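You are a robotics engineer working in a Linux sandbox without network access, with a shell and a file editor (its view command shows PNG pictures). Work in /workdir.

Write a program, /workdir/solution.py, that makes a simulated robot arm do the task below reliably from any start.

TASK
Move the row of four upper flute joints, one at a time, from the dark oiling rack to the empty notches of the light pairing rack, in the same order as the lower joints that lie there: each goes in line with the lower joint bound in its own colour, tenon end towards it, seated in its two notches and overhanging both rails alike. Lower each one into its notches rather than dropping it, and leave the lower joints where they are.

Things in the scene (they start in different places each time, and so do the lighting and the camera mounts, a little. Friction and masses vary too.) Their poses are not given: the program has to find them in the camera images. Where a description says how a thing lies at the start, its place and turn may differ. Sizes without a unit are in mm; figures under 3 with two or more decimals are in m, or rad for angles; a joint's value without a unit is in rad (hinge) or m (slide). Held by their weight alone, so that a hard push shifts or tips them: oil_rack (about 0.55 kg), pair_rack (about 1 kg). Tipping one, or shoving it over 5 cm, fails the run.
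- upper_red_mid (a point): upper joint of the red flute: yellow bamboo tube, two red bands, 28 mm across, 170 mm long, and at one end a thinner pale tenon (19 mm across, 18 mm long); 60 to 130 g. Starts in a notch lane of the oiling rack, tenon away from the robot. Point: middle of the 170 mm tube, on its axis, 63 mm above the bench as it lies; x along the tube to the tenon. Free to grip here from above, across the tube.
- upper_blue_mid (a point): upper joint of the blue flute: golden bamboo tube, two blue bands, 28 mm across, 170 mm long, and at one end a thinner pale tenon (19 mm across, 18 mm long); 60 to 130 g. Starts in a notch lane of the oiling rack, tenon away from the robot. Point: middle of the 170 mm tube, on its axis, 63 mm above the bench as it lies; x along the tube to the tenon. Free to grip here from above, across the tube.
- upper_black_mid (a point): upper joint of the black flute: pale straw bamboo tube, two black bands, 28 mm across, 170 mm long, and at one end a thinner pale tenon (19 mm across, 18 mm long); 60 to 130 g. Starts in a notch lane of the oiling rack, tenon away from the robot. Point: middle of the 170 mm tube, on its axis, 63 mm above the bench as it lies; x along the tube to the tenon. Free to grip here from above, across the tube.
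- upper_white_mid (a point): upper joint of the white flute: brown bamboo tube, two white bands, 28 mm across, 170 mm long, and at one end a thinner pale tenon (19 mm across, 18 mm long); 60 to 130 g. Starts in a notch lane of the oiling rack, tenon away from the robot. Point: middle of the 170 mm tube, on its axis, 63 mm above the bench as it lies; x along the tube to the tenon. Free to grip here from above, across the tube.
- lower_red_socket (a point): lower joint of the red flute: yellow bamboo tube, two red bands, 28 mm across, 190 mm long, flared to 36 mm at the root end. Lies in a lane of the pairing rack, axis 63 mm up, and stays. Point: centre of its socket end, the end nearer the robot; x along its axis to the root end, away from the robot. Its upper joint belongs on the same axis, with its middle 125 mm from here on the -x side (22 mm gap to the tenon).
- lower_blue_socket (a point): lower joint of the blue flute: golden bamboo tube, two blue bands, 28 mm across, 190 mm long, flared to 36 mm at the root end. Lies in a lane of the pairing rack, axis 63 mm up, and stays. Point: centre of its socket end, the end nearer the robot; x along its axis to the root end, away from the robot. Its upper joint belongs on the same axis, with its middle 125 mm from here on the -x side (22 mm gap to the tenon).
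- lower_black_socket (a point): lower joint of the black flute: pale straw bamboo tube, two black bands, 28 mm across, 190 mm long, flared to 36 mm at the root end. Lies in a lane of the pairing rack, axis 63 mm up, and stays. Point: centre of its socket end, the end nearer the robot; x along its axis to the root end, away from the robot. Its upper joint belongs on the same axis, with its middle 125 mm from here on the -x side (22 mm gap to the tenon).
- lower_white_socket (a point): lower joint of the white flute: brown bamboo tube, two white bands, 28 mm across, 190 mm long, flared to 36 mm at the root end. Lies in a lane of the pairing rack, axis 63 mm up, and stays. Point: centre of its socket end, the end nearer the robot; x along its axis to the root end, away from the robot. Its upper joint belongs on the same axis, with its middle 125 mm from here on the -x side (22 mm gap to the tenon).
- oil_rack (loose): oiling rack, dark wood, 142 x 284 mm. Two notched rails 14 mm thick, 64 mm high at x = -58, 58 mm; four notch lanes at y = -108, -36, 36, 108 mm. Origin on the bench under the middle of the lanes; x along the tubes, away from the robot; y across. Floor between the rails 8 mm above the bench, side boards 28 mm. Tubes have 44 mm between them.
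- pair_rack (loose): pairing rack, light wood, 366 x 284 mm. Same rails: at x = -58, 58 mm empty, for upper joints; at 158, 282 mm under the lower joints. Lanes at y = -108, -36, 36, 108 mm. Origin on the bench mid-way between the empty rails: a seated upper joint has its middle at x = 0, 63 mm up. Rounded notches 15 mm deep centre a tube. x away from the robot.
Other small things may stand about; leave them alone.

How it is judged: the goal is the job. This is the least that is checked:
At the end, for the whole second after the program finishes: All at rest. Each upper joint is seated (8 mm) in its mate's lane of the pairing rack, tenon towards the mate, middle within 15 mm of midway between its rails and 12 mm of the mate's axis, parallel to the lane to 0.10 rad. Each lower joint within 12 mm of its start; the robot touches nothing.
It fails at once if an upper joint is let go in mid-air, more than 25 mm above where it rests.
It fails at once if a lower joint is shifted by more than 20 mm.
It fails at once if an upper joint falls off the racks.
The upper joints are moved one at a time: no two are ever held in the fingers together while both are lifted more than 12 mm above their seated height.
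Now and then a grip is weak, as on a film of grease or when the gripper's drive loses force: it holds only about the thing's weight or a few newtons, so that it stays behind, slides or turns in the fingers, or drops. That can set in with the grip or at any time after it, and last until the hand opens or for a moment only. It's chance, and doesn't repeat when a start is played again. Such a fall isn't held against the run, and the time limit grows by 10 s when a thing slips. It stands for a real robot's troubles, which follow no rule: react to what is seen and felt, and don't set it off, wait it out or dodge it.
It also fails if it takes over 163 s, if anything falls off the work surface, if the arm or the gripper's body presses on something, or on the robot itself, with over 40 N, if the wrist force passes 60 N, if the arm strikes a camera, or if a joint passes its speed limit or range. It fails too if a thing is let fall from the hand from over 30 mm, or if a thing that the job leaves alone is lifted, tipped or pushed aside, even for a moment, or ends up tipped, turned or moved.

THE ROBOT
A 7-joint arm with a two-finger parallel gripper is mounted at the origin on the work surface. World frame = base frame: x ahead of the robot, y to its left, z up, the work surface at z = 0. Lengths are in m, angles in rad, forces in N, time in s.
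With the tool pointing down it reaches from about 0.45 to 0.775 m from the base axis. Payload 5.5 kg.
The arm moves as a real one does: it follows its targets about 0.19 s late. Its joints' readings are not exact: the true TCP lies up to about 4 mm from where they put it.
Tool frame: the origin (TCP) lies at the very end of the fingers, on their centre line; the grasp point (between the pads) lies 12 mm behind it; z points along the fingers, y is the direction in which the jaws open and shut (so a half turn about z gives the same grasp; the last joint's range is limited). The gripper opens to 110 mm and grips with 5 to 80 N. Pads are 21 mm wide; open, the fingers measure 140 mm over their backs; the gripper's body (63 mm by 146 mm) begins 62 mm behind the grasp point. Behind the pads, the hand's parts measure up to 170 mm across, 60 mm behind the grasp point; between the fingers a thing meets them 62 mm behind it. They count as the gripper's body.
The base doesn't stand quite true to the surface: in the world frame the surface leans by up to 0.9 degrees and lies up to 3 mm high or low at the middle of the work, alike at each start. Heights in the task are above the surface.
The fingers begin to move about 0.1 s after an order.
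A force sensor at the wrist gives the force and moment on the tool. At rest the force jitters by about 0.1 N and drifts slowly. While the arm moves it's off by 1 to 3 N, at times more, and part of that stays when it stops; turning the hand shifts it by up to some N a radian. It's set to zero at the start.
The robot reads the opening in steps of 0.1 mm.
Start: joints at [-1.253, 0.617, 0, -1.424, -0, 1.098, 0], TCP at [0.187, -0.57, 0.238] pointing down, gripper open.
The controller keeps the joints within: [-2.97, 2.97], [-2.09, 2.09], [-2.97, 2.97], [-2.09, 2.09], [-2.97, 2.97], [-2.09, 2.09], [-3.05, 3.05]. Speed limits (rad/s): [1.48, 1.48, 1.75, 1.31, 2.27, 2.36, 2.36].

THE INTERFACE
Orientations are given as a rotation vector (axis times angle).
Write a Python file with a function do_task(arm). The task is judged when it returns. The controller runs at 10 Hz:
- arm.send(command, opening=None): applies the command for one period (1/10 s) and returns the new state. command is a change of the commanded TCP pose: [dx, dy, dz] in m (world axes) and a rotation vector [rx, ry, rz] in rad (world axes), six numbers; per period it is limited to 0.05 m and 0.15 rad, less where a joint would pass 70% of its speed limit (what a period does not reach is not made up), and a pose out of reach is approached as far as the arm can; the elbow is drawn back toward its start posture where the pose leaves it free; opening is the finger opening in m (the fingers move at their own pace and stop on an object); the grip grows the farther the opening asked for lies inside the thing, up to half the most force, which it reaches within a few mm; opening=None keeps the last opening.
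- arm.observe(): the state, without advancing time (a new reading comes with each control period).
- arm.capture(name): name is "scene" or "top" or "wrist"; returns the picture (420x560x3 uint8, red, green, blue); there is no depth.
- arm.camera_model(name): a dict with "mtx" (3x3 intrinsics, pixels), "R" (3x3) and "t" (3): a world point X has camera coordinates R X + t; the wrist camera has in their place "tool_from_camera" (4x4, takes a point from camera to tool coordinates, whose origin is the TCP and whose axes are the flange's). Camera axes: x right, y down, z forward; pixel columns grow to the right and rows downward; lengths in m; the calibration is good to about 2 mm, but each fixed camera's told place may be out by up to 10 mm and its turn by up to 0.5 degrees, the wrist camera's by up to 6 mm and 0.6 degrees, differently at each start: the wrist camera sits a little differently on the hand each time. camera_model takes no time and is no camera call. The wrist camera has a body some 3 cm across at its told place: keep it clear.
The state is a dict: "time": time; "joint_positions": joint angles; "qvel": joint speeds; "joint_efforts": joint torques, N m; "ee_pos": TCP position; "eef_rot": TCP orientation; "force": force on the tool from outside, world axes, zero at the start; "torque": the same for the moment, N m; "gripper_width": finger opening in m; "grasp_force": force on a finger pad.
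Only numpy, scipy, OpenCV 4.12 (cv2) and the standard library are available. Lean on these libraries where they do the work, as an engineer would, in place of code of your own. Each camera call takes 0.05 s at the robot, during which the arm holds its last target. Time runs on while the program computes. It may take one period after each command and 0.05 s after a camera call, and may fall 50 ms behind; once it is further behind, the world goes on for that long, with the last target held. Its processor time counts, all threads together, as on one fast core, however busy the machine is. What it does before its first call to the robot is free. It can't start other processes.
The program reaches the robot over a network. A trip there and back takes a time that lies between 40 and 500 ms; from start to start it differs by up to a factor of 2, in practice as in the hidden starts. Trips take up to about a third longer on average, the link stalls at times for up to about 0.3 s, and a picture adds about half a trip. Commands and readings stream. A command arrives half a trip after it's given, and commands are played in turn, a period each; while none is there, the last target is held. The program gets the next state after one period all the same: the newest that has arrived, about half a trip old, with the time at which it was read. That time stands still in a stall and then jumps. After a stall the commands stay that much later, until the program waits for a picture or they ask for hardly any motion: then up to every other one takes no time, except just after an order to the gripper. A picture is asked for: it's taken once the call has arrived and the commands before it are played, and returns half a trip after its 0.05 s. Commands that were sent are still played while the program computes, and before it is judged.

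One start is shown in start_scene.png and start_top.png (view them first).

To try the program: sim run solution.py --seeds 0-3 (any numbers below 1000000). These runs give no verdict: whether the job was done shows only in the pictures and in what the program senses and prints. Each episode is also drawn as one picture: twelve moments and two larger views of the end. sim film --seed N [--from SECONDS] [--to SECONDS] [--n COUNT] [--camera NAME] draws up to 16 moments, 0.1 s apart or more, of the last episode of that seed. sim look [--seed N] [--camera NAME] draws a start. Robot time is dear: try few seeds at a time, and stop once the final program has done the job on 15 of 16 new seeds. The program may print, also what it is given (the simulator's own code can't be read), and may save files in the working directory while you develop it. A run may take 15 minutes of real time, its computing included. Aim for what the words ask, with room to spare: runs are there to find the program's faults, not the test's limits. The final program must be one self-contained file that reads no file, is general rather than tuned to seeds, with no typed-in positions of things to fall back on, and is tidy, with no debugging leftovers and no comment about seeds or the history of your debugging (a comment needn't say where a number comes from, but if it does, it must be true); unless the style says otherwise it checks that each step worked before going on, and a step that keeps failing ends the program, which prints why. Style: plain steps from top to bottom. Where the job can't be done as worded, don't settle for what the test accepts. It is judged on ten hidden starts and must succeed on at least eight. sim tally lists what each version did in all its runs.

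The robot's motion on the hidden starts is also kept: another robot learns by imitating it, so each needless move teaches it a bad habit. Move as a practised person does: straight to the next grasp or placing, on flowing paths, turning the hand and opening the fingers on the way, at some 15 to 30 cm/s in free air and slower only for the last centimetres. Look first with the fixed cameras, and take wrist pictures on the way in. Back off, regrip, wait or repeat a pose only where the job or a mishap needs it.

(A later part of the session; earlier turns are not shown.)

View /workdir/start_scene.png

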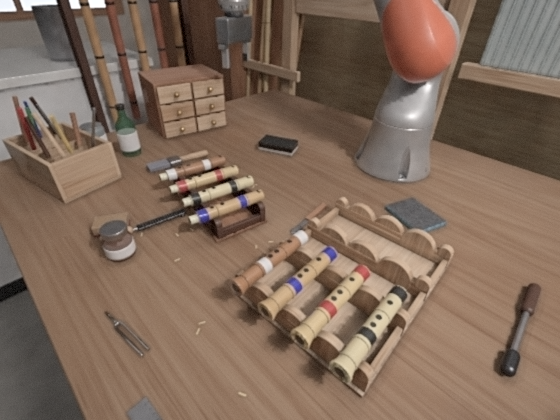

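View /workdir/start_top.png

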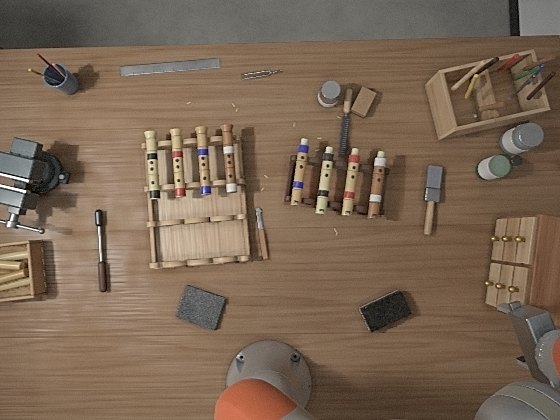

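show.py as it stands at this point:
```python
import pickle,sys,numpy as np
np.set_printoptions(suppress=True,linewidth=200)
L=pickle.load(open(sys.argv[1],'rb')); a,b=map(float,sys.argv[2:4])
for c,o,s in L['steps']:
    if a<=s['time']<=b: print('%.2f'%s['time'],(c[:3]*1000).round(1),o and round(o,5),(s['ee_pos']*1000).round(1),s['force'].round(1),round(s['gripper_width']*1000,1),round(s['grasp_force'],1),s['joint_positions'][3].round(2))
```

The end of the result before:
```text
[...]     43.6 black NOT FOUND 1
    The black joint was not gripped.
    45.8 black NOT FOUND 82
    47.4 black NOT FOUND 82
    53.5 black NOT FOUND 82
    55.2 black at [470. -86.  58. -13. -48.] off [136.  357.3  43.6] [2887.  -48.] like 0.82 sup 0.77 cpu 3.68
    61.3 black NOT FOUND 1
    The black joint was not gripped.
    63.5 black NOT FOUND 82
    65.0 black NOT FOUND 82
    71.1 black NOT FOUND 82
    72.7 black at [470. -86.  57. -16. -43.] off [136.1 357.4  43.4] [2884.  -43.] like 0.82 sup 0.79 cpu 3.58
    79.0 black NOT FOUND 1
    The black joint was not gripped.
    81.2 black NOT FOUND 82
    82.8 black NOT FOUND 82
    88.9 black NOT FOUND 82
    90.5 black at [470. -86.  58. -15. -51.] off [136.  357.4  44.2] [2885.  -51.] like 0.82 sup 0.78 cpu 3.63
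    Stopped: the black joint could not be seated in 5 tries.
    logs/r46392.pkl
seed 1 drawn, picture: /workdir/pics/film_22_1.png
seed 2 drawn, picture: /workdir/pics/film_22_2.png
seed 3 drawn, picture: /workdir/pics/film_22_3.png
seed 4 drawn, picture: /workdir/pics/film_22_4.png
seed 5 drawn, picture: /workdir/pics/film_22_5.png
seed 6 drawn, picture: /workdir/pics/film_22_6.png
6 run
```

```bash
cd /workdir; cat > pv.py <<'E'
import pickle,sys,numpy as np,cv2
# args: log:time ...
ims=[]
for a in sys.argv[1:]:
    f,t=a.split(':'); L=pickle.load(open('logs/r%s.pkl'%f,'rb'))
    n,im,s=min(L['pics'],key=lambda p:abs(p[2]['time']-float(t))); im=im.copy(); cv2.putText(im,a,(5,410),0,.6,(255,255,0),1); ims.append(im)
while len(ims)%3: ims.append(ims[0]*0)
cv2.imwrite('a.png',np.vstack([np.hstack(ims[i:i+3]) for i in range(0,len(ims),3)])[...,::-1])
E
python pv.py 46392:7.4 46392:9.6 23058:28.1 23058:36.2 23058:9.9 23058:55.5 41566:12.4 23565:11.1 23565:41.2; python show.py logs/r23058.pkl 24.5 27;  python show.py logs/r41566.pkl 19.7 22;python show.py logs/r18669.pkl 31 35.4
```

View /workdir/a.png

```text
24.55 [ 0.   0.  -4.1] 0.056 [488.5 228.5  78.9] [-1.2 -1.7 -0.8] 56.0 0.0 -1.71
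24.65 [ 0.  0. -1.] 0.056 [488.2 228.5  69.1] [-0.1 -1.5 -1.1] 56.0 0.0 -1.71
24.75 [0. 0. 0.] None [488.  228.5  61.9] [-0.7 -1.7 -1.2] 56.0 0.0 -1.71
24.85 [0. 0. 0.] None [488.  228.5  57.9] [-0.6 -2.1 -0.5] 56.0 0.0 -1.71
24.95 [0. 0. 0.] 0.02 [488.  228.5  56.1] [-0.6 -1.5 -0.1] 56.0 0.0 -1.71
25.05 [0. 0. 0.] 0.02 [488.  228.5  55.3] [-0.7 -1.5 -0.1] 56.0 0.0 -1.71
25.15 [0. 0. 0.] 0.02 [488.  228.5  55.1] [-0.6 -1.9 -0. ] 33.5 0.0 -1.71
25.25 [0. 0. 0.] 0.02 [488.  228.5  55. ] [-0.6 -1.9 -0.2] 27.3 40.0 -1.71
25.35 [0.  0.  1.1] None [488.  228.5  54.9] [-0.7 -1.7  0.2] 27.3 40.0 -1.71
25.45 [0.  0.  4.5] None [488.  228.5  55. ] [-0.6 -1.8 -0.8] 27.8 7.5 -1.71
25.55 [0. 0. 9.] None [487.9 228.5  55.6] [-0.7 -1.7 -1.2] 27.8 6.4 -1.71
25.65 [ 0.  -0.1 12.3] None [487.9 228.5  58. ] [-0.2 -1.7 -1.6] 27.8 6.4 -1.71
25.75 [ 0.1 -2.6 12.2] None [487.9 228.5  63.7] [-0.8 -1.5 -1.4] 27.8 6.4 -1.71
25.85 [ 0.3 -9.2  8.7] None [488.  228.3  72.6] [-0.6 -0.   2.5] 26.1 6.5 -1.71
25.95 [  0.5 -17.8   4.3] None [488.2 227.   83.4] [-1.3 -1.1  0.1] 20.8 0.0 -1.71
26.05 [0. 0. 0.] 0.056 [488.3 221.8  93.4] [-1.4 -0.4  1.8] 20.1 0.0 -1.72
26.15 [0. 0. 0.] 0.056 [488.8 211.6 100.8] [-2.3 -2.4  1.2] 20.0 0.0 -1.73
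26.25 [0. 0. 0.] 0.056 [488.9 204.  104.6] [-1.2 -2.4  0.6] 42.5 0.0 -1.74
26.35 [0. 0. 0.] 0.056 [488.9 200.8 106.1] [-0.7 -1.8  0.1] 54.4 0.0 -1.74
26.45 [0.  0.  1.9] None [488.9 199.5 106.7] [-0.5 -1.8 -0.5] 55.8 0.0 -1.74
26.55 [0.  0.  7.9] None [488.8 199.  107. ] [-0.5 -1.5 -0.2] 56.0 0.0 -1.74
26.65 [ 0.   0.  15.9] None [488.8 198.9 108.2] [-0.6 -1.3 -0.9] 56.0 0.0 -1.74
26.75 [ 0.  0. 22.] None [488.7 198.8 112.5] [-0.9 -1.8 -1.5] 56.0 0.0 -1.74
26.85 [ 0.   0.  24.2] None [488.8 198.8 122.4] [-0.6 -1.4 -1.9] 56.0 0.0 -1.74
26.95 [ 0.   0.  24.2] None [489.  198.8 138.4] [-0.1 -1.3 -0.9] 56.0 0.0 -1.73
19.78 [ 0.   0.  -1.1] 0.056 [ 446.3 -164.2   74.8] [-0.4  0.5  0. ] 56.0 0.0 -1.91
19.88 [0. 0. 0.] None [ 446.3 -164.1   64.2] [-1.2  1.4 -0.6] 56.0 0.0 -1.9
19.99 [0. 0. 0.] None [ 446.2 -164.    56.1] [-0.4  0.2 -0.8] 56.0 0.0 -1.9
20.08 [0. 0. 0.] None [ 446.2 -164.    52.2] [-0.6  0.8 -0.5] 56.0 0.0 -1.9
20.18 [0. 0. 0.] 0.02 [ 446.2 -164.    50.2] [-0.3  1.2 -0.2] 56.0 0.0 -1.9
20.29 [0. 0. 0.] 0.02 [ 446.2 -164.    49.3] [-0.3  0.8 -0.1] 56.0 0.0 -1.9
20.38 [0. 0. 0.] 0.02 [ 446.2 -164.    49.1] [-0.3  0.9 -0.3] 33.5 0.0 -1.9
20.49 [0. 0. 0.] 0.02 [ 446.2 -163.9   48.9] [-0.6  2.2  1.4] 27.3 40.0 -1.9
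20.59 [0.  0.  1.1] None [ 446.2 -163.9   48.9] [-0.6  2.2  1.8] 27.3 40.0 -1.9
20.68 [0.  0.  4.5] None [ 446.2 -163.9   48.9] [-0.3  1.8 -0.5] 27.8 5.4 -1.9
20.78 [0.  0.  9.1] None [ 446.2 -163.9   49.6] [-0.2  1.5 -1. ] 27.9 4.5 -1.9
20.88 [ 0.   0.  12.5] None [ 446.1 -163.9   52.1] [-0.4  0.8 -1.1] 27.9 4.5 -1.9
20.99 [ 0.   1.  13.1] None [ 446.2 -163.9   58.4] [-0.1  1.2 -1.4] 27.9 4.5 -1.9
21.09 [ 0.2  5.1 11. ] None [ 446.2 -163.8   67.7] [-0.2  3.   2.4] 25.4 4.6 -1.91
21.19 [ 0.4 12.6  7. ] None [ 446.4 -163.3   79. ] [-1.2  0.6  0.1] 20.7 0.0 -1.91
21.29 [0. 0. 0.] 0.056 [ 446.5 -160.2   90.3] [-0.1  0.4  0.8] 20.0 0.0 -1.91
21.39 [0. 0. 0.] 0.056 [ 446.8 -153.4   99.3] [0.  1.8 0.8] 20.0 0.0 -1.91
21.49 [0. 0. 0.] 0.056 [ 446.9 -148.6  104. ] [0.  1.2 0.5] 44.6 0.0 -1.92
21.59 [0. 0. 0.] 0.056 [ 446.9 -146.5  106. ] [-0.4  0.8  0.2] 54.6 0.0 -1.92
21.69 [0. 0. 2.] None [ 446.8 -145.7  106.7] [-0.3  0.9  0.5] 55.9 0.0 -1.92
21.78 [0.1 0.  7.9] None [ 446.8 -145.5  107.1] [-0.3  0.7 -0.1] 56.0 0.0 -1.92
21.89 [ 0.3  0.  15.9] None [ 446.7 -145.3  108.5] [ 0.2  0.2 -0.4] 56.0 0.0 -1.92
21.99 [ 0.4  0.  22. ] None [ 446.8 -145.3  113.3] [ 0.3  0.4 -1.8] 56.0 0.0 -1.92
31.02 [ -0.1   0.  -12. ] None [390.4 401.2 111.9] [ 1.5 -0.8 -0.6] 27.7 13.9 -1.64
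31.12 [ -0.1   0.  -12. ] 0.02797 [390.4 401.3 108.1] [ 2.1 -0.9  0. ] 27.7 13.9 -1.64
31.22 [-0.1  0.  -9.2] 0.02797 [390.4 401.3 100.9] [ 2.4 -1.1  0.2] 27.7 13.9 -1.64
31.31 [-0.   0.  -5.5] 0.02797 [390.4 401.4  91.9] [ 1.8 -1.5  0.6] 27.8 6.9 -1.64
31.42 [-0.   0.  -2.4] 0.02797 [390.3 401.3  80.4] [ 1.9 -0.7 -1.2] 28.0 0.5 -1.64
31.52 [ 0.   0.  -0.8] 0.02797 [390.1 401.3  71.2] [ 1.7 -0.6 -0.5] 28.0 0.3 -1.64
31.60 [ 0.   0.  -0.2] 0.02797 [390.  401.3  65.5] [ 1.9 -0.5 -1.3] 28.0 0.9 -1.64
31.72 [0. 0. 0.] None [390.1 401.5  60.8] [2.  3.5 1.6] 28.0 2.0 -1.64
31.82 [0. 0. 0.] None [390.1 401.6  58.8] [1.9 3.1 1.2] 28.0 1.9 -1.64
31.92 [0. 0. 0.] None [390.1 401.6  57.9] [2.2 2.8 1.3] 28.0 1.9 -1.64
32.02 [0. 0. 0.] None [390.1 401.6  57.5] [2.4 2.9 1.7] 28.0 1.9 -1.64
32.11 [ 0.  0. -2.] None [390.1 401.6  57.4] [1.9 2.7 1.5] 28.0 1.8 -1.64
32.22 [0. 0. 0.] None [390.1 401.6  57.4] [2.  2.9 1.6] 28.0 1.9 -1.64
32.32 [0. 0. 0.] None [390.1 401.7  57. ] [2.2 3.4 1.8] 28.0 1.8 -1.64
32.42 [0. 0. 0.] None [390.1 401.6  56.1] [2.2 3.  1.1] 28.0 1.8 -1.64
32.52 [0. 0. 0.] None [390.1 401.6  55.6] [2.  3.1 1. ] 28.0 1.8 -1.64
32.62 [ 0.  0. -2.] None [390.1 401.6  55.5] [2.2 3.  1.3] 28.0 1.8 -1.64
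32.71 [0. 0. 0.] None [390.1 401.6  55.4] [2.1 3.2 1.4] 28.0 1.9 -1.64
32.82 [0. 0. 0.] None [390.1 401.7  55. ] [2.  3.4 2. ] 28.0 1.8 -1.64
32.92 [0. 0. 0.] None [390.1 401.6  54.1] [1.9 2.5 1.2] 28.0 1.8 -1.64
33.02 [0. 0. 0.] None [390.1 401.6  53.7] [2.1 2.8 1.2] 28.0 1.8 -1.64
33.12 [ 0.  0. -2.] None [390.1 401.6  53.4] [2.1 2.8 1.3] 28.0 1.8 -1.64
33.22 [0. 0. 0.] None [390.1 401.6  53.3] [2.1 2.9 1.3] 28.0 1.8 -1.64
33.31 [0. 0. 0.] None [390.1 401.7  53.1] [2.1 4.1 2.3] 28.0 2.4 -1.64
33.42 [0. 0. 0.] None [390.1 401.6  52.1] [2.6 3.  0.9] 28.0 1.8 -1.64
33.51 [0. 0. 0.] None [390.1 401.6  51.6] [2.3 3.2 1.2] 28.0 1.8 -1.64
33.62 [ 0.  0. -2.] None [390.1 401.6  51.4] [2.3 3.  1.3] 28.0 1.8 -1.64
33.72 [0. 0. 0.] None [390.1 401.6  51.4] [2.4 2.9 1.5] 28.0 1.9 -1.64
33.82 [0. 0. 0.] None [390.1 401.7  51. ] [2.3 3.9 1.9] 28.0 1.9 -1.64
33.89 [0. 0. 0.] None [390.1 401.7  50.3] [2.5 2.9 1.2] 28.0 1.8 -1.64
34.02 [0. 0. 0.] None [390.1 401.6  49.6] [2.4 2.9 1.2] 28.0 1.8 -1.64
34.11 [ 0.  0. -2.] None [390.1 401.6  49.4] [2.4 3.  1.1] 28.0 1.8 -1.64
34.21 [0. 0. 0.] None [390.1 401.6  49.4] [2.3 3.  1.4] 28.0 1.8 -1.64
34.32 [0. 0. 0.] None [390.1 401.7  49. ] [2.5 3.6 1.9] 28.0 1.9 -1.64
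34.42 [0. 0. 0.] None [390.1 401.6  48.1] [2.1 2.7 1.1] 28.0 1.8 -1.64
34.52 [0. 0. 0.] None [390.1 401.6  47.6] [2.2 2.5 1.2] 28.0 1.6 -1.64
34.62 [ 0.  0. -2.] None [390.1 401.6  47.4] [2.2 2.6 1.2] 28.0 1.6 -1.64
34.72 [0. 0. 0.] 0.056 [390.1 401.6  47.3] [2.  2.4 1.1] 28.0 1.6 -1.64
34.82 [0. 0. 0.] 0.056 [390.1 401.6  47. ] [1.8 2.7 0.9] 28.0 1.4 -1.64
34.92 [0. 0. 0.] 0.056 [390.1 401.4  46.1] [ 1.7 -1.1 -0.1] 32.8 0.0 -1.64
35.02 [0. 0. 0.] 0.056 [390.  401.3  45.5] [ 2.  -0.7  0. ] 52.6 0.0 -1.64
35.12 [0. 0. 0.] None [390.  401.2  45.3] [ 2.  -0.7 -0. ] 55.5 0.0 -1.64
```

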